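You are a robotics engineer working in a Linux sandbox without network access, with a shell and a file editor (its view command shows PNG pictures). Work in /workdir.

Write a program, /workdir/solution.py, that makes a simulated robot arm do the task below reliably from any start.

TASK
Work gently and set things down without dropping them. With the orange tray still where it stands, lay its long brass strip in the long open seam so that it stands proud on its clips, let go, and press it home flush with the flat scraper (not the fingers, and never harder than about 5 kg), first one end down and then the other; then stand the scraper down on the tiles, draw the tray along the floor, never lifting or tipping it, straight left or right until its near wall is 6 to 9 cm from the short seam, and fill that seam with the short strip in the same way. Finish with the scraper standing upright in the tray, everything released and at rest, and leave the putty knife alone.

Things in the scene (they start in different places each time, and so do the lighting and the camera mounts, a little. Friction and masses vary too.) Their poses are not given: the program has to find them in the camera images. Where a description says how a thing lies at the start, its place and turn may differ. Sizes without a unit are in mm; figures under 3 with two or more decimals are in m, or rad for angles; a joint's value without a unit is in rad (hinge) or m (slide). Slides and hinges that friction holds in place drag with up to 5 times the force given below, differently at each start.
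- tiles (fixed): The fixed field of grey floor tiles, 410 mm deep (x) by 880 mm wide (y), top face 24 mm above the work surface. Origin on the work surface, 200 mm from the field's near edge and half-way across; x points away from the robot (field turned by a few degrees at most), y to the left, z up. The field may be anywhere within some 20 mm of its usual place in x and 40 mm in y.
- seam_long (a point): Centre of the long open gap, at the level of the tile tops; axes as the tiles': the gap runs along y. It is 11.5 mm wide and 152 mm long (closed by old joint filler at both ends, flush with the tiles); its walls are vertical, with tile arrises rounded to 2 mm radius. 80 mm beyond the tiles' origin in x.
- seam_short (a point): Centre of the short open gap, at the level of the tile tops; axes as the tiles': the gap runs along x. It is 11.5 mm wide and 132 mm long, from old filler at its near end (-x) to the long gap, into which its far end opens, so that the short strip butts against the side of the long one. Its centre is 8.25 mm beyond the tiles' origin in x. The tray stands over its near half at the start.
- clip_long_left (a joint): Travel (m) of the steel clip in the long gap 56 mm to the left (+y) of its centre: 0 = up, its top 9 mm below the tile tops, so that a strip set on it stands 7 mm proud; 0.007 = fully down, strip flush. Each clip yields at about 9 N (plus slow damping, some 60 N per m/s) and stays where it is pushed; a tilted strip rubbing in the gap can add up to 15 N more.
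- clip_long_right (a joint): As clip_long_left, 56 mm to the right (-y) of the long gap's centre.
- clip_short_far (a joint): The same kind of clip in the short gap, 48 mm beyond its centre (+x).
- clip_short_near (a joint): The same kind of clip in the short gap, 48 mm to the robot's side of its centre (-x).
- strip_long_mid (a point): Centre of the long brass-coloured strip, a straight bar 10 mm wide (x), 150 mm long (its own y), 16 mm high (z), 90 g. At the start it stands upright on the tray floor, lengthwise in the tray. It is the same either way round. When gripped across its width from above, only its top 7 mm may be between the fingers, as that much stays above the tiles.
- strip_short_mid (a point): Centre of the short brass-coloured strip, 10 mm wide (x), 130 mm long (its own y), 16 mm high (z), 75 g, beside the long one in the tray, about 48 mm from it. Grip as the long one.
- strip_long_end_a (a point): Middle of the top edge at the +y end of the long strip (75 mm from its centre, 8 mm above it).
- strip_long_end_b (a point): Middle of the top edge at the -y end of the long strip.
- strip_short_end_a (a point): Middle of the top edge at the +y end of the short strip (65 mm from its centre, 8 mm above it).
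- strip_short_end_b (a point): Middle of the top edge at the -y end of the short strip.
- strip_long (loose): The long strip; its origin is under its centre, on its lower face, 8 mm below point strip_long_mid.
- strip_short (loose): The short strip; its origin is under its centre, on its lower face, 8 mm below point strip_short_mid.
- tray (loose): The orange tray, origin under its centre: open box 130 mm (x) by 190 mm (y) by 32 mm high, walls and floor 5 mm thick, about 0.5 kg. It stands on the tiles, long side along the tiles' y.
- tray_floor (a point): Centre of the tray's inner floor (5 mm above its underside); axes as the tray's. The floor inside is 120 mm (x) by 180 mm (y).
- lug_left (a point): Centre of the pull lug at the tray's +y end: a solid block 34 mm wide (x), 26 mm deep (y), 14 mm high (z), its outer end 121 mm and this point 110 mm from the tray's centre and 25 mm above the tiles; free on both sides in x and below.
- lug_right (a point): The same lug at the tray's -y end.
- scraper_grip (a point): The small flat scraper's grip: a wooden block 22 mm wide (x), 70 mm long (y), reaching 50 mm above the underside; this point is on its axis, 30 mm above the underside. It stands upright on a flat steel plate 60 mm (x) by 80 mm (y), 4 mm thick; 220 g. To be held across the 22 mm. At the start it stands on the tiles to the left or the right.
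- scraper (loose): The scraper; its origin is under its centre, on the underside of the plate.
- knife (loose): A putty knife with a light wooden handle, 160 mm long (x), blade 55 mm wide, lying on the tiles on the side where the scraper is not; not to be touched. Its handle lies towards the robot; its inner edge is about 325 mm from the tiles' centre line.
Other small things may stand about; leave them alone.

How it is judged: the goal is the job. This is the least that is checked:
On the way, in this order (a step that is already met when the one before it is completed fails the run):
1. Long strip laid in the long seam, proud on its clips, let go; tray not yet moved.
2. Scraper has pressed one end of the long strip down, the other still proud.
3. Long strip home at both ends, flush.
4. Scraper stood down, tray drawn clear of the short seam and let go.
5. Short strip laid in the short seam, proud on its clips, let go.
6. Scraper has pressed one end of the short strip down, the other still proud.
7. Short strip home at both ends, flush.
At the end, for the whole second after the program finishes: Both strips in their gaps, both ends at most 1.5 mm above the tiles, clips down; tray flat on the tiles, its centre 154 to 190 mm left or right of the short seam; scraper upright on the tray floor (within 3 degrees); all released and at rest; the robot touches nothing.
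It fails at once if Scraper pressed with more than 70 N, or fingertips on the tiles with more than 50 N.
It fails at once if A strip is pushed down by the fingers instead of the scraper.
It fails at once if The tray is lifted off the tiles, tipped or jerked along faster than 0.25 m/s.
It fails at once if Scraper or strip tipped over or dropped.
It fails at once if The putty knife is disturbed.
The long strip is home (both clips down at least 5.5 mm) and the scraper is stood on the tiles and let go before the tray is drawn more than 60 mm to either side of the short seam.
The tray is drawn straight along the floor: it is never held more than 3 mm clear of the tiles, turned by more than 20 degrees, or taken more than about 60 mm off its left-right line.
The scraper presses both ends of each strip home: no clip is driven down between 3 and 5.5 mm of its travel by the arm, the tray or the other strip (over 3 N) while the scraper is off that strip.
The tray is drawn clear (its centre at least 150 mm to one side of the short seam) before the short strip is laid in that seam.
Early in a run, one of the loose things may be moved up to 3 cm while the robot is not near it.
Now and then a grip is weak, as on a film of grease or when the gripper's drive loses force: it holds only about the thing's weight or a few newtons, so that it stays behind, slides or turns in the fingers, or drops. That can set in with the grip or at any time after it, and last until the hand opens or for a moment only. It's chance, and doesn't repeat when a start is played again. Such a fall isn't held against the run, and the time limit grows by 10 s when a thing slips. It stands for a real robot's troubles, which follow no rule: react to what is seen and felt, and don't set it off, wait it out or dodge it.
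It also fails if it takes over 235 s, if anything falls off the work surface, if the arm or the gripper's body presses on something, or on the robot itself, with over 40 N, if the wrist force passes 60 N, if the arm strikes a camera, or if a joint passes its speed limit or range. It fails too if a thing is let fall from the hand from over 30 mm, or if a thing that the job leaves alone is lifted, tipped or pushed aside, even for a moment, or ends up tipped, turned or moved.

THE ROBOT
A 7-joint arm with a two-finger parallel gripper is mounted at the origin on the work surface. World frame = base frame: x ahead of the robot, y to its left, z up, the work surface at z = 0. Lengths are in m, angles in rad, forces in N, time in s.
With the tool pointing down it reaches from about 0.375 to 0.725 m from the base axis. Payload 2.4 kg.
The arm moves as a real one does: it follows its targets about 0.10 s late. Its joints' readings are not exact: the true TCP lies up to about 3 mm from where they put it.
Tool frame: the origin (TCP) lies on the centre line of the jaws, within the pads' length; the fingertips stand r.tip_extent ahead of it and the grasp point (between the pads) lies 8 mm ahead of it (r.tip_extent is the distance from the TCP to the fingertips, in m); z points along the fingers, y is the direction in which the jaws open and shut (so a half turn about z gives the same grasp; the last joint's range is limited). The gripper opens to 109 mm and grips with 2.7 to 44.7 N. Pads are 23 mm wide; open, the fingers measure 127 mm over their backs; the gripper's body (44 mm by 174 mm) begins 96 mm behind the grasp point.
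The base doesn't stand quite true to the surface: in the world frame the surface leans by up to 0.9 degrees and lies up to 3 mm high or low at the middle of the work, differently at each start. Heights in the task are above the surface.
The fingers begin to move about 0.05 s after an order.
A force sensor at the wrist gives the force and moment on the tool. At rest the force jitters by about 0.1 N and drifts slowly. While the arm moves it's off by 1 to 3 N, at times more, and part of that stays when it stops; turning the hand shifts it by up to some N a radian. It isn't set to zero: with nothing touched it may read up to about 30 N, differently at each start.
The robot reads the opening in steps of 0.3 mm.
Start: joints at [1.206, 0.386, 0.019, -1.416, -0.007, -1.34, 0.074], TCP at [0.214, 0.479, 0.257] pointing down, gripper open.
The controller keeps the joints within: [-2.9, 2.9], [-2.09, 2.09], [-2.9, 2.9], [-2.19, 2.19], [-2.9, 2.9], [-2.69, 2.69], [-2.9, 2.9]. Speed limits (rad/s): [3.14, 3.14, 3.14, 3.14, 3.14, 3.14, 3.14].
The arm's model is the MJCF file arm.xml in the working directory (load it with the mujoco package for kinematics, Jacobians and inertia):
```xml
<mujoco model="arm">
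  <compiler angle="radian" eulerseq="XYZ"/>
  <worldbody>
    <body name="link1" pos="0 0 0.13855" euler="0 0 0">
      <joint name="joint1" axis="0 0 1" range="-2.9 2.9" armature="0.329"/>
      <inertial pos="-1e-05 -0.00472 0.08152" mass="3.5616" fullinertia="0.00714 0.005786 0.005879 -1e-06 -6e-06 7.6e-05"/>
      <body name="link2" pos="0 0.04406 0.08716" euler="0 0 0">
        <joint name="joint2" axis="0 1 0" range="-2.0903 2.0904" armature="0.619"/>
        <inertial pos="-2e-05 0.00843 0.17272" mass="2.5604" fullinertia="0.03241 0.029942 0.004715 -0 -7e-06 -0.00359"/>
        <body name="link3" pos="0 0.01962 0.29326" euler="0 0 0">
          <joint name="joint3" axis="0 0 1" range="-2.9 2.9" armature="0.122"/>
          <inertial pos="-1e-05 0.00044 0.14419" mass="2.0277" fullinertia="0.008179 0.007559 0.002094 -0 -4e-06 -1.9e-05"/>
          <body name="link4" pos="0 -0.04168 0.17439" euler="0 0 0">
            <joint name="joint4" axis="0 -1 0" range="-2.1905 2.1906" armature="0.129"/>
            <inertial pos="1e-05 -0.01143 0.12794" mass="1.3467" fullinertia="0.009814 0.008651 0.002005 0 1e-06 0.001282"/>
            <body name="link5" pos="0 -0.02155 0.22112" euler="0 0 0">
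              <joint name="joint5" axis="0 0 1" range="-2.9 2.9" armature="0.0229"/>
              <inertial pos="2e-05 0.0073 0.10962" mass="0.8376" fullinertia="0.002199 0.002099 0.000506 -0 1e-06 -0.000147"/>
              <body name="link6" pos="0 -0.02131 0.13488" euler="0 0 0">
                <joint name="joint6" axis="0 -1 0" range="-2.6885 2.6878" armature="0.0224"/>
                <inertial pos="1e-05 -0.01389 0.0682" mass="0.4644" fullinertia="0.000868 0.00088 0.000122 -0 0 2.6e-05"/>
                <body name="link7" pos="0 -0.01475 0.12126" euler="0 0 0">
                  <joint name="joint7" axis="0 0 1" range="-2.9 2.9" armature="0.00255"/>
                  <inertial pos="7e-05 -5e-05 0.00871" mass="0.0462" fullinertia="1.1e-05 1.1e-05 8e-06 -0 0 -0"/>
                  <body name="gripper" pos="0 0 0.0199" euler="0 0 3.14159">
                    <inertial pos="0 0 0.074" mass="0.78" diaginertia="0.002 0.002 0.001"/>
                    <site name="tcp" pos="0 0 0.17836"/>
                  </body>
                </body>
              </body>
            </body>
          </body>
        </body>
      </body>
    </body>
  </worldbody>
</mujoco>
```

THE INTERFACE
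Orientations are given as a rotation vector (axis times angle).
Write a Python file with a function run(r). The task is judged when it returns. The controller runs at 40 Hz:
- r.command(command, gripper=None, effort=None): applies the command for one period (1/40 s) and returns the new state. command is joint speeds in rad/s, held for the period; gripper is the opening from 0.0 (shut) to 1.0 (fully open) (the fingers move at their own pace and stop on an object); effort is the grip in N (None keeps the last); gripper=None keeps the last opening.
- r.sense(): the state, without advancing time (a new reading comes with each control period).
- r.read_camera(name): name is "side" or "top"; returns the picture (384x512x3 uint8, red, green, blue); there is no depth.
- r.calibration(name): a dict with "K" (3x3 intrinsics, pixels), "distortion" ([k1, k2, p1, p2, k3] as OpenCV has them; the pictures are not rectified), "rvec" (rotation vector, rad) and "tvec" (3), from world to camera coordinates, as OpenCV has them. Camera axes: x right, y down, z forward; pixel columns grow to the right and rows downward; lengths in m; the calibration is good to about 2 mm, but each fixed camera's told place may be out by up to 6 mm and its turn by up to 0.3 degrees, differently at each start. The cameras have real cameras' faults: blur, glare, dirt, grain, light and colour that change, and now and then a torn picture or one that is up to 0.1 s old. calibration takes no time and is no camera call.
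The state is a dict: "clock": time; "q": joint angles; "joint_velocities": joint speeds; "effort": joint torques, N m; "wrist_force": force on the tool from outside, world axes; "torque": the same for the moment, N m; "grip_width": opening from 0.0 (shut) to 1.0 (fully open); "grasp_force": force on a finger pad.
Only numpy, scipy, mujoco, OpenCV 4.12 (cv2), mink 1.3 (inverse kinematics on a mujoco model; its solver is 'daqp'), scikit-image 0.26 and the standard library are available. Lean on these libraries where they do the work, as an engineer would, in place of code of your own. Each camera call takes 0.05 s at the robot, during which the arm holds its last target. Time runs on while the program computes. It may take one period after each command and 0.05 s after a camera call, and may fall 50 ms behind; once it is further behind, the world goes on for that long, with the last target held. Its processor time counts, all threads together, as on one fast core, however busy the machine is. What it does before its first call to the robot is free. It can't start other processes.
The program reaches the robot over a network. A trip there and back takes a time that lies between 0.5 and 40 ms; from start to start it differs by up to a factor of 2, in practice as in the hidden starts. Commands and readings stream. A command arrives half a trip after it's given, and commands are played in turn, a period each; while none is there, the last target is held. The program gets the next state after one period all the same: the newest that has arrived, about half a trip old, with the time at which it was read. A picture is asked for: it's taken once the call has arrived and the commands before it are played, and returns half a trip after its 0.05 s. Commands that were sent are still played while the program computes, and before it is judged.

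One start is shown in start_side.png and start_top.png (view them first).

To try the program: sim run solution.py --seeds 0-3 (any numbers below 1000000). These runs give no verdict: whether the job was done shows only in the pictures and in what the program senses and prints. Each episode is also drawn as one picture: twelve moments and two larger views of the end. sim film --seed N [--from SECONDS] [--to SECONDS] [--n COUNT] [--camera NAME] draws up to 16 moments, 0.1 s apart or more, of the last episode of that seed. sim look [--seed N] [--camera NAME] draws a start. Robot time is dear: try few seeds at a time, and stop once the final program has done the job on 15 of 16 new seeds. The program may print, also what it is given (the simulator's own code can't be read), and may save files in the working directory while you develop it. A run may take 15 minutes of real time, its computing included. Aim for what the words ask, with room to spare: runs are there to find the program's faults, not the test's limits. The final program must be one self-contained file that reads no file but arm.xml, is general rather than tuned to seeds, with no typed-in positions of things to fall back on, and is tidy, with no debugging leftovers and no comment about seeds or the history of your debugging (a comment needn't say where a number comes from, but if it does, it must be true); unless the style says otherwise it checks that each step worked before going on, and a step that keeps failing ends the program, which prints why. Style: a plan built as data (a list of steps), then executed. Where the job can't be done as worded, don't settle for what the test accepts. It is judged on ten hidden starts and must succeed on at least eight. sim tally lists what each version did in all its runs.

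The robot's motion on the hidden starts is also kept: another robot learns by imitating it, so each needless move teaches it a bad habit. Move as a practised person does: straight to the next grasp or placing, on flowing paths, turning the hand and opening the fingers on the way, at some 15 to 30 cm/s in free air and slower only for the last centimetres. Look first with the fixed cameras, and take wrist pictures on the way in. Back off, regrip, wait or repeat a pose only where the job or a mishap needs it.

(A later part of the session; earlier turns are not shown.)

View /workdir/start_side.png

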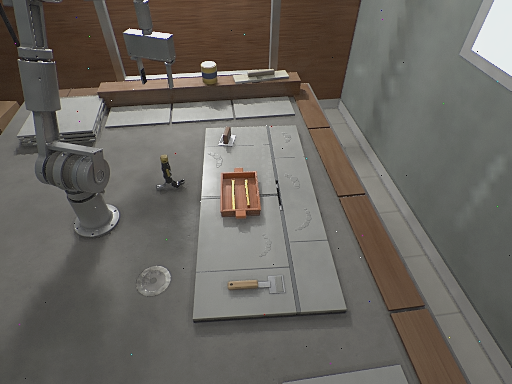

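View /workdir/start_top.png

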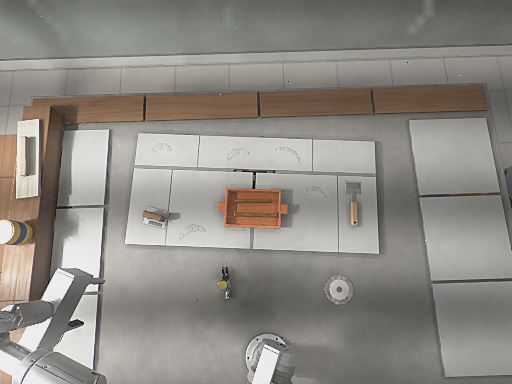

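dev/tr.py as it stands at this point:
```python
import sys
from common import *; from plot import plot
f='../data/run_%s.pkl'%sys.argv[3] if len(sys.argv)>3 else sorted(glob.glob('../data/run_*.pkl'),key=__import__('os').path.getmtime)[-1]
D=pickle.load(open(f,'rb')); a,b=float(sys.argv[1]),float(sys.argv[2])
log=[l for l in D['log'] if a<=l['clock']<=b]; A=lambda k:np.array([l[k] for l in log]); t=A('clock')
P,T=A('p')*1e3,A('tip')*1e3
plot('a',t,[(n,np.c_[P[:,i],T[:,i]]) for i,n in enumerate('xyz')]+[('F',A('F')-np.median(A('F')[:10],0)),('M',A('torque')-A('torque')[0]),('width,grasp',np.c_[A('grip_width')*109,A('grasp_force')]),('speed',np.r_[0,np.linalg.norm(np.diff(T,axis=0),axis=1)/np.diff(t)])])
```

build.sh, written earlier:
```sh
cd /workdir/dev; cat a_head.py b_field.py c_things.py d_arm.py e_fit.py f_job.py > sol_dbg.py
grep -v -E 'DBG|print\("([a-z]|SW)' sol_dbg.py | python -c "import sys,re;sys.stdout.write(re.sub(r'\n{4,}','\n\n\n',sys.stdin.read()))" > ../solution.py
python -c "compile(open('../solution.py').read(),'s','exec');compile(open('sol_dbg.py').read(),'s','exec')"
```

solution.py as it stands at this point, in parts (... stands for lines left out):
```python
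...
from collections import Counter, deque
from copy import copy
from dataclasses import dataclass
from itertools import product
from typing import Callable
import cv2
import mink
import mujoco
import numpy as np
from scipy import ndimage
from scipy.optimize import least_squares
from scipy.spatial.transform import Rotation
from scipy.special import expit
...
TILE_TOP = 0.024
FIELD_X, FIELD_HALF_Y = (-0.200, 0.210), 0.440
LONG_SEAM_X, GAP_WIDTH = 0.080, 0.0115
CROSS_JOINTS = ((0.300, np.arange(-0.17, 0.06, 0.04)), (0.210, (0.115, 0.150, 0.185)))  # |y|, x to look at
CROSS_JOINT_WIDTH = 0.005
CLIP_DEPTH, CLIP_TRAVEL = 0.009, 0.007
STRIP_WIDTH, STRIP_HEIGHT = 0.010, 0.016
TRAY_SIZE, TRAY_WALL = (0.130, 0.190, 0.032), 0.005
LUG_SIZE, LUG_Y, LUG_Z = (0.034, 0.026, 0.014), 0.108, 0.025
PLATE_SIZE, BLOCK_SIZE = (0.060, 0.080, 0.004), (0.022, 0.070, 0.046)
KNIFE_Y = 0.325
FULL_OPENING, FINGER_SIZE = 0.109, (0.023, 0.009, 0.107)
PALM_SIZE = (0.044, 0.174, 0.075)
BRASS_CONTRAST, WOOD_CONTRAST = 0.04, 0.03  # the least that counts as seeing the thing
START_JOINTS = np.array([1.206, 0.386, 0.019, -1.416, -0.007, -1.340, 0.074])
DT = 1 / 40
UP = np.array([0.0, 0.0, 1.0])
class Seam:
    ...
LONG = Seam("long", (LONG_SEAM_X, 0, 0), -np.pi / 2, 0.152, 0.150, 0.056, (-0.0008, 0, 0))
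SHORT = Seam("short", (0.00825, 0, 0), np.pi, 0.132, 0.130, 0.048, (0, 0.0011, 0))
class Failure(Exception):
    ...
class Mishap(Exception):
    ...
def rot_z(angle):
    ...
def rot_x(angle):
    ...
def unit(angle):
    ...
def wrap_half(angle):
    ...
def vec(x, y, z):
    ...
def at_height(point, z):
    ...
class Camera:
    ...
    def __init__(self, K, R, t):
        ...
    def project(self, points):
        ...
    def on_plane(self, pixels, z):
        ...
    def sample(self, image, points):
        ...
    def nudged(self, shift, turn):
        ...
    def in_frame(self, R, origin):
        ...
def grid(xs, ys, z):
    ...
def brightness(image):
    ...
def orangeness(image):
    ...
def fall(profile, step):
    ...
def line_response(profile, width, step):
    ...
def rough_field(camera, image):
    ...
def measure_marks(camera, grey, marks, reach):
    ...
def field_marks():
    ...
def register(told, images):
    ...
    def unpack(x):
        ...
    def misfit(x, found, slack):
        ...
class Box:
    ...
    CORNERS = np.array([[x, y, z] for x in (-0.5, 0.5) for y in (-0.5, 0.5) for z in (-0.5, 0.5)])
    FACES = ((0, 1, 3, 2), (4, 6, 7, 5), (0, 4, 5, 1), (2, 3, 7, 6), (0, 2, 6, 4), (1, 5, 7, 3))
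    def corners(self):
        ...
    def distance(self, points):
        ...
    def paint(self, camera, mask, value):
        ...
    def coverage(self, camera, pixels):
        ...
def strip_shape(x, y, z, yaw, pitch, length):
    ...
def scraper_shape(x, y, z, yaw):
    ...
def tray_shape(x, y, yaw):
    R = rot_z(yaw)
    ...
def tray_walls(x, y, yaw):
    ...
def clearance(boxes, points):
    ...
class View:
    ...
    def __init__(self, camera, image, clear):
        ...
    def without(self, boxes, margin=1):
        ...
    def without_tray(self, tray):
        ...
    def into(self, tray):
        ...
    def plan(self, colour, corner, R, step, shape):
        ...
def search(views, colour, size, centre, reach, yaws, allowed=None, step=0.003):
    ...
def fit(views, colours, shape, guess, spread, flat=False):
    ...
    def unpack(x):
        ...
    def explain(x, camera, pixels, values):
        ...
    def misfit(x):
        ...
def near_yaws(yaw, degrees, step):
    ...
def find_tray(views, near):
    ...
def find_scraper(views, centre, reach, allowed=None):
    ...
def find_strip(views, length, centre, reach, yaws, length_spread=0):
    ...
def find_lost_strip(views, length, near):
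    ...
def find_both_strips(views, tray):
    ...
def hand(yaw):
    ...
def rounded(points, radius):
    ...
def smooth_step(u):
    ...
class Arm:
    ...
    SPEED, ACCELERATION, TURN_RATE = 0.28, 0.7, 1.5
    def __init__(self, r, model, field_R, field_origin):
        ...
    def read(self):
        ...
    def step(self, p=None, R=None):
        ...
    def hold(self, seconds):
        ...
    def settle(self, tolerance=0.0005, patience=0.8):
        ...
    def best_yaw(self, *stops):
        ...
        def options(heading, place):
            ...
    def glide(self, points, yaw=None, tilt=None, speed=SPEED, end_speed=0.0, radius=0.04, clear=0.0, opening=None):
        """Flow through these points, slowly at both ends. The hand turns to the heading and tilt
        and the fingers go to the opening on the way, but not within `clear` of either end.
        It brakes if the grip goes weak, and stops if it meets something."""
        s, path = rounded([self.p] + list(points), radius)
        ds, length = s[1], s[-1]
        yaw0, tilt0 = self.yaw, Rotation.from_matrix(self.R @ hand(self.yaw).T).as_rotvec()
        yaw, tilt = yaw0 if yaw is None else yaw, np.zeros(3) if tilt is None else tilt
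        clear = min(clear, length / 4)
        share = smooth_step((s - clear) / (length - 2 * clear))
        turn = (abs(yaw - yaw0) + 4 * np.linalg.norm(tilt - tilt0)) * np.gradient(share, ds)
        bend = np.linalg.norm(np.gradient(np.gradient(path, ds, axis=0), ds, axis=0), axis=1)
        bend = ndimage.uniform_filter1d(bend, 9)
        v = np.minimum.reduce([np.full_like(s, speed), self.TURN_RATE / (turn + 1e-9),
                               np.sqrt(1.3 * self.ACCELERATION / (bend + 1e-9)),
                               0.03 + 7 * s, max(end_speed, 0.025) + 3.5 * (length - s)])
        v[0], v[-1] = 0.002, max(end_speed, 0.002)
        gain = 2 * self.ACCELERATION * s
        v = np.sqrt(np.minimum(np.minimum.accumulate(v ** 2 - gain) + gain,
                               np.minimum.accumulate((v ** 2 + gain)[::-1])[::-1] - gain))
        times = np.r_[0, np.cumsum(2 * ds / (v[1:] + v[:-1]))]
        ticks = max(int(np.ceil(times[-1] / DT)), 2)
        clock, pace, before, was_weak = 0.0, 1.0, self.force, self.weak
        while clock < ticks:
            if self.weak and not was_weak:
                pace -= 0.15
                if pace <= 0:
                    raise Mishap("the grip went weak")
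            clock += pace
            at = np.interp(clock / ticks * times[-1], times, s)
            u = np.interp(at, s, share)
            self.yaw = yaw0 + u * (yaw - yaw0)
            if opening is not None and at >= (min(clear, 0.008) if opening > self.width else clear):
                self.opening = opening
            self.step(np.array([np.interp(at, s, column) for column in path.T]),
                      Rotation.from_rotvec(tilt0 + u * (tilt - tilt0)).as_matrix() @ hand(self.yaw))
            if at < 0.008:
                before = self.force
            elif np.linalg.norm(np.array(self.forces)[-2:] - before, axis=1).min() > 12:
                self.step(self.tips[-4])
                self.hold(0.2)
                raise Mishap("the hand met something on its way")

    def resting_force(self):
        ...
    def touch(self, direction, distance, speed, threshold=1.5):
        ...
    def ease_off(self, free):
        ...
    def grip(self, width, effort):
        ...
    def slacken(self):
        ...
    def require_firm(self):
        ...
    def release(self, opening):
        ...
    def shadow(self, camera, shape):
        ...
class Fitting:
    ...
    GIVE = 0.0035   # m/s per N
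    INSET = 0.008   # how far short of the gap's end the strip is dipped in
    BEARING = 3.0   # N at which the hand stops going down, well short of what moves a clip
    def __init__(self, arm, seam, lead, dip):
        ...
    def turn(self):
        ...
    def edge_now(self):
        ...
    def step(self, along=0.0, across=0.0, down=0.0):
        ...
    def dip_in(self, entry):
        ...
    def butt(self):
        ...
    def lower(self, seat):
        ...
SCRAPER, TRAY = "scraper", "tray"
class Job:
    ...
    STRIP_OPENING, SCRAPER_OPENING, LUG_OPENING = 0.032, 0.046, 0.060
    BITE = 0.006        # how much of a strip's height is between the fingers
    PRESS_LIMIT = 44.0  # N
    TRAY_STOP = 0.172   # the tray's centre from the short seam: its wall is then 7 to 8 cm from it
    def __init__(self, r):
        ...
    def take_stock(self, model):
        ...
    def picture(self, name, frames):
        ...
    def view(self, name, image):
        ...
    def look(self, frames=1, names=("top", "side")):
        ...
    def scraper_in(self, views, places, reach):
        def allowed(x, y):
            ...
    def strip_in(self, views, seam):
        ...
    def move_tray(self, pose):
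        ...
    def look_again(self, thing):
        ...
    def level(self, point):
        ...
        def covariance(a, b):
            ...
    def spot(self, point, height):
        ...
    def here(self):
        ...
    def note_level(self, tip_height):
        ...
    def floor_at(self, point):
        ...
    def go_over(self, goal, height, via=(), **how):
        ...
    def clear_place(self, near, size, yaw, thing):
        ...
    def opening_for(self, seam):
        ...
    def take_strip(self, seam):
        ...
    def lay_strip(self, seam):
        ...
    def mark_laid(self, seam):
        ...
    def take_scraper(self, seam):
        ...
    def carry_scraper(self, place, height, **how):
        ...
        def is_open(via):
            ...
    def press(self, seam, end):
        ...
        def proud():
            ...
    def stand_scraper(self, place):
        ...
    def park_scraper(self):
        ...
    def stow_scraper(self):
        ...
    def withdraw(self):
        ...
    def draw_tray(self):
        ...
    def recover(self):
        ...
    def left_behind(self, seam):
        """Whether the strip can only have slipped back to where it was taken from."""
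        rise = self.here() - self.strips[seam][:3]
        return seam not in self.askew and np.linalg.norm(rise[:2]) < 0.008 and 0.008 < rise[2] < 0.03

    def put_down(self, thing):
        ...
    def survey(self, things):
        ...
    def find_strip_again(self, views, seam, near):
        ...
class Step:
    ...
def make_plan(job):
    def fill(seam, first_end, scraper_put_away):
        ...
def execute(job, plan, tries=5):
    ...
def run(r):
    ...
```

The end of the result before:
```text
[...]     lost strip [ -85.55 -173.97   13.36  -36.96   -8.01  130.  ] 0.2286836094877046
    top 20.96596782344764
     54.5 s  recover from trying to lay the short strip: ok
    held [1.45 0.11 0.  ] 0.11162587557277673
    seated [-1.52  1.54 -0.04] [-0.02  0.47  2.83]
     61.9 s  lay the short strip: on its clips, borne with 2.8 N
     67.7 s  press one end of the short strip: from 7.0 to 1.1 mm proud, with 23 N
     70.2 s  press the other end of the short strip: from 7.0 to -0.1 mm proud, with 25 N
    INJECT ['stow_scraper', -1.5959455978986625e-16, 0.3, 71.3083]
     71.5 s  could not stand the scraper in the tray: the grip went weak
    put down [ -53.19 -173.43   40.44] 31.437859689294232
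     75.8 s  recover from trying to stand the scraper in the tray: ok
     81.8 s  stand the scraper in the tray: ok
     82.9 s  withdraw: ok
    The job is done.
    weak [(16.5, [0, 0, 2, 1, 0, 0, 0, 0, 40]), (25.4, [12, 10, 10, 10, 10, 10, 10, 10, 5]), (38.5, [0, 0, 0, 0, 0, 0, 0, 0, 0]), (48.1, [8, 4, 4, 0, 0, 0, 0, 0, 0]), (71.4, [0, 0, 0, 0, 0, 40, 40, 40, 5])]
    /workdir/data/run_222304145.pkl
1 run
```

```bash
cd /workdir/dev; sed -i 's/pace -= 0.15/pace -= 0.25/' d_arm.py; sed -i 's/0.008 < rise\[2\] < 0.03$/0.008 < rise[2] < 0.04/' f_job.py; sh build.sh; python tr.py 0 49 221926726; awk 'length>120{print FILENAME": "FNR}' ../solution.py; sed -n '/^class Arm/,$p' ../solution.py | head -520
```

View /workdir/pics/a.png

```text
class Arm:
    """Moves the fingertips in the field's frame. p and R are the pose that was last commanded."""

    SPEED, ACCELERATION, TURN_RATE = 0.28, 0.7, 1.5

    def __init__(self, r, model, field_R, field_origin):
        self.r, self.model, self.field_R, self.field_origin = r, model, field_R, field_origin
        self.data = mujoco.MjData(model)
        self.state = r.sense()
        # The first reading lies somewhere in the joints' play; the controller's target is the start pose.
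        self.ik = mink.Configuration(model, self.state["q"] + np.clip(START_JOINTS - self.state["q"], -0.004, 0.004))
        self.reach = mink.FrameTask("tcp", "site", position_cost=1.0, orientation_cost=0.3)
        self.elbow = mink.PostureTask(model, cost=[0, 0, 0.01, 0, 0, 0, 0], gain=0.01)
        self.elbow.set_target(np.zeros(7))
        self.sent = self.ik.q.copy()
        self.forces, self.tips = deque(maxlen=14), deque(maxlen=14)
        self.opening, self.effort = None, None
        self.held_width, self.firm_force, self.weak = None, None, False  # of the grip, while there is one
        self.read()
        self.p, self.R = self.tip.copy(), self.tip_R.copy()
        self.yaw = np.arctan2(self.R[1, 1], self.R[0, 1])

    def read(self):
        self.data.qpos[:] = self.state["q"]
        mujoco.mj_kinematics(self.model, self.data)
        self.tip_R = self.field_R.T @ self.data.site_xmat[0].reshape(3, 3)
        tcp = (self.data.site_xpos[0] - self.field_origin) @ self.field_R
        self.tip = tcp + self.r.tip_extent * self.tip_R[:, 2]
        self.force = self.state["wrist_force"] @ self.field_R
        self.width = self.state["grip_width"] * FULL_OPENING
        self.forces.append(self.force)
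        self.tips.append(self.tip)

    def step(self, p=None, R=None):
        """One control period."""
        self.p, self.R = self.p if p is None else p, self.R if R is None else R
        tcp = self.field_R @ (self.p - self.r.tip_extent * self.R[:, 2]) + self.field_origin
        self.reach.set_target(mink.SE3.from_rotation_and_translation(mink.SO3.from_matrix(self.field_R @ self.R), tcp))
        for _ in range(2):
            self.ik.integrate_inplace(mink.solve_ik(self.ik, [self.reach, self.elbow], DT, "daqp", 1e-7), DT)
        speeds = np.clip((self.ik.q - self.sent) / DT, -2.4, 2.4)
        self.sent = self.sent + speeds * DT
        opening = None if self.opening is None else self.opening / FULL_OPENING
        self.state = self.r.command(speeds, opening, self.effort)
        self.read()
        if self.held_width and self.width < self.held_width - 0.004:
            self.held_width = None
            raise Mishap("it slipped out of the fingers")
        if self.held_width and self.state["grasp_force"] < self.firm_force:
            self.weak = True

    def hold(self, seconds):
        for _ in range(round(seconds / DT)):
            self.step()

    def settle(self, tolerance=0.0005, patience=0.8):
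        """Wait until the hand has arrived."""
        for _ in range(round(patience / DT)):
            if np.linalg.norm(np.array(self.tips)[-3:] - self.p, axis=1).max() < tolerance:
                return
            self.step()

    def best_yaw(self, *stops):
        """The heading for the first of some stops (heading, place): of the half turns that the last
        joint can reach, the one that makes for the least turning over them all."""
        def options(heading, place):
            x, y, _ = self.field_R @ at_height(place, 0) + self.field_origin
            neutral = np.arctan2(y, x) - np.arctan2(self.field_R[1, 0], self.field_R[0, 0]) - np.pi / 2
            return [h for h in wrap_half(heading) + np.pi * np.arange(-2, 2) if abs(h - neutral) < 2.65]
        routes = product(*(options(*stop) for stop in stops))
        return min(routes, key=lambda route: np.abs(np.diff([self.yaw, *route])).sum())[0]

    def glide(self, points, yaw=None, tilt=None, speed=SPEED, end_speed=0.0, radius=0.04, clear=0.0, opening=None):
        """Flow through these points, slowly at both ends. The hand turns to the heading and tilt
        and the fingers go to the opening on the way, but not within `clear` of either end.
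        It brakes if the grip goes weak, and stops if it meets something."""
        s, path = rounded([self.p] + list(points), radius)
        ds, length = s[1], s[-1]
        yaw0, tilt0 = self.yaw, Rotation.from_matrix(self.R @ hand(self.yaw).T).as_rotvec()
        yaw, tilt = yaw0 if yaw is None else yaw, np.zeros(3) if tilt is None else tilt
        clear = min(clear, length / 4)
        share = smooth_step((s - clear) / (length - 2 * clear))
        turn = (abs(yaw - yaw0) + 4 * np.linalg.norm(tilt - tilt0)) * np.gradient(share, ds)
        bend = np.linalg.norm(np.gradient(np.gradient(path, ds, axis=0), ds, axis=0), axis=1)
        bend = ndimage.uniform_filter1d(bend, 9)
        v = np.minimum.reduce([np.full_like(s, speed), self.TURN_RATE / (turn + 1e-9),
                               np.sqrt(1.3 * self.ACCELERATION / (bend + 1e-9)),
                               0.03 + 7 * s, max(end_speed, 0.025) + 3.5 * (length - s)])
        v[0], v[-1] = 0.002, max(end_speed, 0.002)
        gain = 2 * self.ACCELERATION * s
        v = np.sqrt(np.minimum(np.minimum.accumulate(v ** 2 - gain) + gain,
                               np.minimum.accumulate((v ** 2 + gain)[::-1])[::-1] - gain))
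        times = np.r_[0, np.cumsum(2 * ds / (v[1:] + v[:-1]))]
        ticks = max(int(np.ceil(times[-1] / DT)), 2)
        clock, pace, before, was_weak = 0.0, 1.0, self.force, self.weak
        while clock < ticks:
            if self.weak and not was_weak:
                pace -= 0.25
                if pace <= 0:
                    raise Mishap("the grip went weak")
            clock += pace
            at = np.interp(clock / ticks * times[-1], times, s)
            u = np.interp(at, s, share)
            self.yaw = yaw0 + u * (yaw - yaw0)
            if opening is not None and at >= (min(clear, 0.008) if opening > self.width else clear):
                self.opening = opening
            self.step(np.array([np.interp(at, s, column) for column in path.T]),
                      Rotation.from_rotvec(tilt0 + u * (tilt - tilt0)).as_matrix() @ hand(self.yaw))
            if at < 0.008:
                before = self.force
            elif np.linalg.norm(np.array(self.forces)[-2:] - before, axis=1).min() > 12:
                self.step(self.tips[-4])
                self.hold(0.2)
                raise Mishap("the hand met something on its way")

    def resting_force(self):
        return np.median(np.array(self.forces)[-6:], 0)

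    def touch(self, direction, distance, speed, threshold=1.5):
        """Creep until the hand is stopped by something, for at most this distance (as the joints
        read it). Returns the force felt just before the contact, or None if there was none."""
        start, free = self.p.copy(), None
        while (self.tip - start) @ direction < distance and (self.p - start) @ direction < distance + 0.008:
            calm = np.median(np.array(self.forces)[-14:-4], 0) if free is None else free
            felt = (calm - np.array(self.forces)[-2:]) @ direction
            stalled = (self.tips[-1] - self.tips[-3]) @ direction < 1.2 * speed * DT
            if (felt.min() > threshold and stalled) or felt.min() > threshold + 4:
                return calm
            free = calm if felt[-1] > 0.5 * threshold and stalled else None
            self.step(self.p + direction * speed * DT)
        return None

    def ease_off(self, free):
        """Stop pushing down: rise until the force is back near what it was in free air."""
        self.step(at_height(self.p, max(self.p[2], self.tip[2] - 0.004)))
        for _ in range(20):
            if self.force[2] - free[2] < 3 or self.p[2] > self.tip[2] + 0.0012:
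                break
            self.step(self.p + UP * 0.035 * DT)

    def grip(self, width, effort):
        """Shut the fingers on a thing of this width; if the grip feels weak, take a fresh one."""
        for _ in range(3):
            self.opening, self.effort, widths = 0.0, effort, []
            while len(widths) < 60 and (len(widths) < 8 or widths[-4] - widths[-1] > 0.0002):
                self.step()
                widths.append(self.width)
            if abs(self.width - width) > 0.0035:
                raise Mishap(f"the fingers shut to {self.width * 1000:.0f} mm, not {width * 1000:.0f}")
            if self.state["grasp_force"] > 0.8 * effort:
                self.held_width, self.firm_force = self.width, 0.8 * effort
                return
            print("The grip feels weak; taking a fresh one.")
            self.release(width + 0.006)
        raise Mishap("the grip stays weak")

    def slacken(self):
        """Hold on only lightly, so that the thing can swivel in the fingers."""
        self.effort, self.firm_force = 5, 0

    def require_firm(self):
        if self.weak:
            raise Mishap("the grip went weak")

    def release(self, opening):
        self.opening, self.held_width, self.weak = opening, None, False
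        for _ in range(40):
            self.step()
            if self.width > opening - 0.003:
                break

    def shadow(self, camera, shape):
        """Mask of the pixels that the arm does not hide."""
        clear = np.ones(shape, np.uint8)
        joints = (self.data.xpos[1:] - self.field_origin) @ self.field_R
        for a, b, radius in zip(joints, joints[1:], (0.08, 0.10, 0.10, 0.085, 0.065, 0.05, 0.035)):
            for centre in np.linspace(a, b, 8):
                size = radius * camera.K[0, 0] / max((camera.R @ centre + camera.t)[2], 0.1)
                cv2.circle(clear, tuple(map(int, camera.project(centre))), int(size), 0, -1)
        back, jaw = -self.tip_R[:, 2], self.tip_R[:, 1]
        parts = [(self.tip + back * (FINGER_SIZE[2] + PALM_SIZE[2] / 2), np.add(PALM_SIZE, 0.008))]
        parts += [(self.tip + back * FINGER_SIZE[2] / 2 + s * jaw * (self.width + FINGER_SIZE[1]) / 2,
                   np.add(FINGER_SIZE, (0.008, 0.004, 0.002))) for s in (1, -1)]
        for centre, size in parts:
            Box(centre, self.tip_R, size).paint(camera, clear, 0)
        return clear


# ---------------------------------------------------------------- fitting a strip by feel

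class Fitting:
    """Steers the held strip by its leading lower edge, yielding to the walls of the gap.
    If the grip goes weak it carries on downwards, as the gap keeps a strip upright."""

    GIVE = 0.0035   # m/s per N
    INSET = 0.008   # how far short of the gap's end the strip is dipped in
    BEARING = 3.0   # N at which the hand stops going down, well short of what moves a clip

    def __init__(self, arm, seam, lead, dip):
        self.arm, self.lead, self.dip, self.swing = arm, lead, dip, 0.0
        self.along, self.across = unit(seam.heading), unit(seam.heading + np.pi / 2)
        self.edge = arm.p + self.turn() @ lead
        self.free, self.felt = arm.resting_force(), np.zeros(3)
        self.blocked = 0.0  # seconds for which the strip has been borne up

    def turn(self):
        return rot_z(self.swing) @ Rotation.from_rotvec(self.across * self.dip).as_matrix()

    def edge_now(self):
        return self.arm.tip + self.arm.tip_R @ hand(self.arm.yaw).T @ self.lead

    def step(self, along=0.0, across=0.0, down=0.0):
        """One period at these speeds."""
        arm = self.arm
        rub = self.felt @ self.across
        across += self.GIVE * np.clip(rub - np.clip(rub, -0.3, 0.3), -2.5, 2.5)
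        down = min(down, 0.004 * (self.BEARING - self.felt[2]))
        self.edge = self.edge + DT * (along * self.along + across * self.across - down * UP)
        arm.step(self.edge - self.turn() @ self.lead, self.turn() @ hand(arm.yaw))
        self.felt = np.mean(np.array(arm.forces)[-2:], 0) - self.free
        borne = self.felt[2] > 1.3 and arm.tips[-4][2] - arm.tip[2] < 0.00025
        self.blocked = self.blocked + DT if borne else 0.0

    def dip_in(self, entry):
        """Lower the leading end into the gap; if it lands on a tile, sweep it across until it drops in."""
        sweeps, sweep = [], None
        for _ in range(round(9 / DT)):
            depth = entry[2] - self.edge_now()[2]
            if depth > 0.0033 or self.arm.weak and self.blocked:
                return
            miss = entry - self.edge
            if sweep is None and self.blocked > 0.25:
                way = np.sign(self.felt @ self.across)
                sweeps = [0.003 * way, -0.004 * way, 0.007 * way, -0.008 * way]
                sweep, landed = sweeps.pop(0), depth
            if sweep is None or depth > landed + 0.001:
                steer = 6 * miss * (depth < -0.001)
                self.step(steer @ self.along, steer @ self.across, 0.012)
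                continue
            to_go = sweep + (entry - self.edge_now()) @ self.across
            self.step(-0.001, 0.010 * np.sign(sweep), 0.004 * (2.0 - self.felt[2]))
            if to_go * sweep < 0:
                if not sweeps:
                    break
                sweep = sweeps.pop(0)
        raise Mishap("the strip did not find the gap")

    def butt(self):
        """Slide along the gap until the strip meets the filler."""
        start = self.edge.copy()
        self.edge[2] += 0.0005
        while self.felt @ self.along > -1.2 or (self.arm.tip - self.arm.tips[-4]) @ self.along > 0.0005:
            slid = (self.edge - start) @ self.along
            if self.arm.weak and slid > self.INSET + 0.005:
                return  # the fingers slide on the strip instead of being stopped with it
            if slid > self.INSET + 0.016:
                raise Mishap("the strip did not meet the end of the gap")
            self.step(along=0.014)
        self.edge -= 0.001 * self.along

    def lower(self, seat):
        """Level the strip against the filler and let it down until the clips bear it."""
        dip, stuck = self.dip, 0.0
        for i in range(round(7 / DT)):
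            height = self.arm.tip[2] - seat
            if (self.blocked > 0.07 or self.blocked and self.felt[2] > 2.5) and height < 0.002 and self.dip == 0:
                self.arm.step(self.arm.p + 0.0008 * UP)
                return
            if self.arm.weak and (self.blocked > 0.3 or height < -0.0005):
                return
            if height < -0.003:
                break
            if self.felt[2] < 2.0:
                self.dip = max(self.dip - dip * DT * min(0.2 + 0.15 * i, 1.2), 0)
            if self.blocked > 0.3:
                stuck += DT
                self.swing = np.radians(0.8) * stuck * np.sin(2 * np.pi * stuck / 1.2)
            down = 0.001 if self.dip > 0.4 * dip else 0.009 if height > 0.0025 else 0.004
            self.step(along=self.GIVE * (1.0 + self.felt @ self.along), down=down)
        raise Mishap("the strip did not go down on to its clips")


# ---------------------------------------------------------------- the job

SCRAPER, TRAY = "scraper", "tray"


class Job:
    """What is known of the scene, and the skills that the plan is made of.
    A strip goes by the seam that it is meant for."""

    STRIP_OPENING, SCRAPER_OPENING, LUG_OPENING = 0.032, 0.046, 0.060
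    BITE = 0.006        # how much of a strip's height is between the fingers
    PRESS_LIMIT = 44.0  # N
    TRAY_STOP = 0.172   # the tray's centre from the short seam: its wall is then 7 to 8 cm from it

    def __init__(self, r):
        self.r = r
        self.shift = np.zeros(3)   # from where the cameras see a thing to where the joints find it
        self.touches = []          # (x, y, height of the tiles as the joints read it)
        self.bite = self.BITE      # of the grip on the strip now held
        self.handling = None       # the thing last reached for
        self.at_hand = False       # whether it stands between the open fingers
        self.located = set()       # things that need no second look before they are taken
        self.askew = set()         # things that may not stand level
        self.doubted = None        # a laid strip that may not be on its clips after all
        self.lost_at = None        # where the hand was when it lost track of a thing
        self.laid, self.pressed = set(), set()
        self.parked = self.drawn = self.stowed = False

        model = mujoco.MjModel.from_xml_path("arm.xml")
        for tries_left in (2, 1, 0):
            try:
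                self.take_stock(model)
                break
            except Mishap:
                if not tries_left:
                    raise

    def take_stock(self, model):
        """Find the field and the things on it."""
        told = {}
        for name in ("top", "side"):
            c = self.r.calibration(name)
            told[name] = Camera(np.array(c["K"]), Rotation.from_rotvec(c["rvec"]).as_matrix(), np.array(c["tvec"]))
        images = {name: self.picture(name, 3) for name in told}
        field_R, field_origin, self.cameras = register(told, images)
        self.arm = Arm(self.r, model, field_R, field_origin)
        views = [self.view(name, images[name]) for name in told]
        self.tray = find_tray(views, np.add(SHORT.centre, (-SHORT.gap_length / 2, 0, 0)))
        self.strips = find_both_strips(views, self.tray)
        self.scraper = self.scraper_in(views, [vec(0, s * 0.3, 0) for s in (1, -1)], 0.24)
        self.side = np.sign(self.scraper[1])  # the knife lies on the other one

    # -- seeing

    def picture(self, name, frames):
        return np.median([self.r.read_camera(name) for _ in range(frames)], 0).astype(np.float32)

    def view(self, name, image):
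        camera = self.cameras[name]
        return View(camera, image, self.arm.shadow(camera, image.shape[:2]))

    def look(self, frames=1, names=("top", "side")):
        return [self.view(name, self.picture(name, frames)) for name in names]

    def scraper_in(self, views, places, reach):
        def allowed(x, y):
            return (x > FIELD_X[0]) & (x < FIELD_X[1]) & (np.abs(y) < FIELD_HALF_Y)
        views = [view.without_tray(self.tray) if self.drawn else view.without(tray_shape(*self.tray), 2)
                 for view in views]
        contrast, pose = max((find_scraper(views, place, reach, allowed) for place in places), key=lambda f: f[0])
        if contrast < WOOD_CONTRAST:
            raise Mishap("the scraper is not to be seen")
        return pose

    def strip_in(self, views, seam):
        old = self.strips[seam]
        contrast, pose = find_strip([view.into(self.tray) for view in views], seam.strip_length, old[:3], 0.033,
                                    near_yaws(old[3], 12, 3))
        return pose if contrast > BRASS_CONTRAST / 2 else old

    def move_tray(self, pose):
        """The tray has moved, and the strips in it with it."""
        turn = pose[2] - self.tray[2]
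        for strip in self.strips.values():
            if self.floor_at(strip):
                strip[:2] = pose[:2] + rot_z(turn)[:2, :2] @ (strip[:2] - self.tray[:2])
                strip[3] += turn
        self.tray = pose

    def look_again(self, thing):
        """See whether a thing is still where it was. If it seems to have moved, look harder."""
        for frames in (1, 3):
            views = self.look(frames)
            if thing == SCRAPER:
                old, new = self.scraper, self.scraper_in(views, [self.scraper], 0.045)
            else:
                tray = find_tray(views, self.tray)
                if np.linalg.norm(tray[:2] - self.tray[:2]) > 0.004:
                    if frames == 1:
                        continue
                    self.move_tray(tray)
                old, new = self.strips[thing], self.strip_in(views, thing)
            across, along, _ = rot_z(-old[3]) @ (new - old)[:3]
            if abs(across) < 0.004 and abs(along) < 0.007 and abs(wrap_half(new[3] - old[3])) < 0.1:
                return
        old[:] = new

    # -- from what is seen to where the hand must go

    def level(self, point):
        """Height of the tiles here as the joints read it, and its uncertainty, from the touches so far."""
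        def covariance(a, b):
            apart = np.linalg.norm(a[:, None] - b, axis=2)
            return 0.004 ** 2 + 0.006 ** 2 * a @ b.T + 0.0005 ** 2 * np.exp(-(apart / 0.15) ** 2)
        here, known = np.array([point[:2]]), np.reshape(self.touches, (-1, 3))
        link = covariance(here, known[:, :2])[0]
        weights = np.linalg.solve(covariance(known[:, :2], known[:, :2]) + 0.0003 ** 2 * np.eye(len(known)), link)
        return weights @ known[:, 2], np.sqrt(covariance(here, here)[0, 0] - weights @ link)

    def spot(self, point, height):
        """Where the fingertips must go to be this high over a point that the cameras see."""
        return at_height(point, height + self.level(point)[0]) + self.shift

    def here(self):
        """The fingertips' place as the cameras would see it, and their height over the tiles."""
        return self.arm.tip - self.shift - UP * self.level(self.arm.tip)[0]

    def note_level(self, tip_height):
        """The fingertips touch at what should be this height. Tells whether that is believable."""
        believable = abs(self.here()[2] - tip_height) < 0.001 + 3 * self.level(self.arm.tip)[1]
        if believable:
            self.touches.append((*self.arm.tip[:2], self.arm.tip[2] - tip_height))
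        return believable

    def floor_at(self, point):
        """Height of what a thing here stands on: the tray's floor or the tiles."""
        return TRAY_WALL if tray_shape(*self.tray)[0].distance(np.asarray(point)) == 0 else 0.0

    def go_over(self, goal, height, via=(), **how):
        """Rise to a height over the tiles, cross, and come down to the goal."""
        start = self.arm.p
        z = height + max(self.level(start)[0], self.level(goal)[0])
        self.arm.glide([at_height(start, max(z, start[2])), *(at_height(v + self.shift, z) for v in via),
                        at_height(goal, max(z, goal[2])), goal], **how)

    def clear_place(self, near, size, yaw, thing):
        """The nearest place on the tiles where this thing, of this size, is in nothing's way."""
        obstacles = tray_shape(*self.tray)
        obstacles += [Box(np.array(s.centre), rot_z(s.heading), (s.gap_length, GAP_WIDTH, 0)) for s in (LONG, SHORT)
                      if len({(s, 1), (s, -1)} & self.pressed) < 2]
        if thing != SCRAPER:
            obstacles.append(Box(self.scraper[:3], rot_z(self.scraper[3]), PLATE_SIZE))
        outline = grid(np.linspace(-0.5, 0.5, 7) * size[0], np.linspace(-0.5, 0.5, 11) * size[1], 0).reshape(-1, 3)
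        offsets = np.arange(-0.2, 0.201, 0.01)
        places = at_height(near, 0) + grid(offsets, offsets, 0).reshape(-1, 3)
        points = places[:, None] + outline @ rot_z(yaw).T
        x, y = points[..., 0], points[..., 1] * self.side
        free = ((clearance(obstacles, points) > 0.012) & (x > FIELD_X[0]) & (x < FIELD_X[1] - 0.03)
                & (y < FIELD_HALF_Y) & (y > 0.05 - KNIFE_Y)).all(1)
        return places[np.where(free, np.linalg.norm(places - at_height(near, 0), axis=1), np.inf).argmin()]

    # -- strips

    def opening_for(self, seam):
        """As wide as the room beside the strip allows the fingers."""
        pose = self.strips[seam]
        obstacles = [wall for wall, _ in tray_walls(*self.tray)] + tray_shape(*self.tray)[1:]
        obstacles += [strip_shape(*other)[0] for s, other in self.strips.items() if s != seam and s not in self.laid]
        room = clearance(obstacles, pose[:3] + np.outer((-0.01, 0, 0.01), unit(pose[3] + np.pi / 2))).min()
        return float(np.clip(room - FINGER_SIZE[1] + STRIP_WIDTH / 2, 0.015, self.STRIP_OPENING))

    def take_strip(self, seam):
        arm, pose, self.handling = self.arm, self.strips[seam], seam
        yaw = arm.best_yaw((pose[3], pose), (seam.heading + np.pi / 2, seam.centre))
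        if not self.at_hand and seam not in self.located:
            self.go_over(self.spot(pose, 0.052), 0.09, yaw=yaw, opening=self.opening_for(seam), clear=0.02, radius=0.08)
            arm.hold(0.075)
            self.look_again(seam)
            yaw += wrap_half(pose[3] - yaw)
        floor, grip_height = self.floor_at(pose), pose[2] + STRIP_HEIGHT / 2 - self.BITE
        feel_floor = seam not in self.askew and self.level(pose)[1] > 0.001
        goal = self.spot(pose, floor + 0.009 if feel_floor else grip_height)
        how = dict(yaw=yaw, opening=self.opening_for(seam), end_speed=0.02 * feel_floor)
        if self.at_hand:
            arm.glide([goal], **how)
        elif seam in self.located:
            self.go_over(goal, 0.075, clear=0.045, **how)
        else:
            arm.glide([self.spot(pose, 0.038), goal], speed=0.08, radius=0.008, **how)
        self.at_hand = False
        self.located.discard(seam)
        if feel_floor:
            free = arm.touch(-UP, 0.02, 0.02)
            if free is None or not self.note_level(floor):
                raise Mishap("the fingers did not find the floor beside the strip")
            arm.ease_off(free)
            arm.glide([self.spot(pose, grip_height)])
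        arm.settle(0.0007, 0.4)
        arm.grip(STRIP_WIDTH, 32)
        self.bite = pose[2] + STRIP_HEIGHT / 2 - self.here()[2]
        if seam in self.askew:
            arm.glide([arm.p + 0.03 * UP], speed=0.08)
            raise Mishap("it lay askew and has to be stood on the tiles first")

    def lay_strip(self, seam):
        """Dip one end into the gap, slide it up to the filler, then lower the other end."""
        arm, along, across = self.arm, unit(seam.heading), unit(seam.heading + np.pi / 2)
        under, dip = STRIP_HEIGHT - self.bite, 0.009 / seam.strip_length
        turn = Rotation.from_rotvec(across * dip).as_matrix()
        lead = seam.strip_length / 2 * along - under * UP  # from the fingertips to the leading lower edge
        entry = seam.centre + (seam.gap_length / 2 - Fitting.INSET) * along
        # Slowly enough that a strip which falls from the fingers does not roll over.
        self.go_over(self.spot(entry, 0.008) - turn @ lead, 0.046 + under, speed=0.16, clear=0.035, radius=0.025,
                     yaw=arm.best_yaw((seam.heading + np.pi / 2, entry)), tilt=across * dip)
        arm.settle(0.001, 0.4)
        arm.require_firm()

        views = self.look(3, ("side",))
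        middle = self.here() + turn @ UP * (STRIP_HEIGHT / 2 - under)
        seen = expected = np.r_[middle, seam.heading + np.pi / 2, dip, seam.strip_length]
        others = tray_shape(*self.tray) + strip_shape(*self.strips[SHORT if seam is LONG else LONG])
        views = [view.without(others) for view in views]
        for _ in range(2):
            seen, contrast = fit(views, "brass yellow wood", strip_shape, seen, (0.004, 0.004, 0, 0, 0, 0))
        error = ((seen - expected)[:3] - seam.glint) * (contrast > BRASS_CONTRAST / 2)
        self.shift -= across * (error @ across)

        fitting = Fitting(arm, seam, lead + along * (error @ along), dip)
        fitting.dip_in(self.spot(entry, 0))
        fitting.butt()
        fitting.lower(self.spot(seam.centre, under - CLIP_DEPTH)[2])
        if arm.weak:
            arm.release(0.024)
            raise Mishap("the grip went weak in the gap, so the strip must be looked at")
        self.shift += across * ((self.here() - seam.centre) @ across)
        self.note_level(under - CLIP_DEPTH)
        arm.release(0.024)
        self.mark_laid(seam)
```

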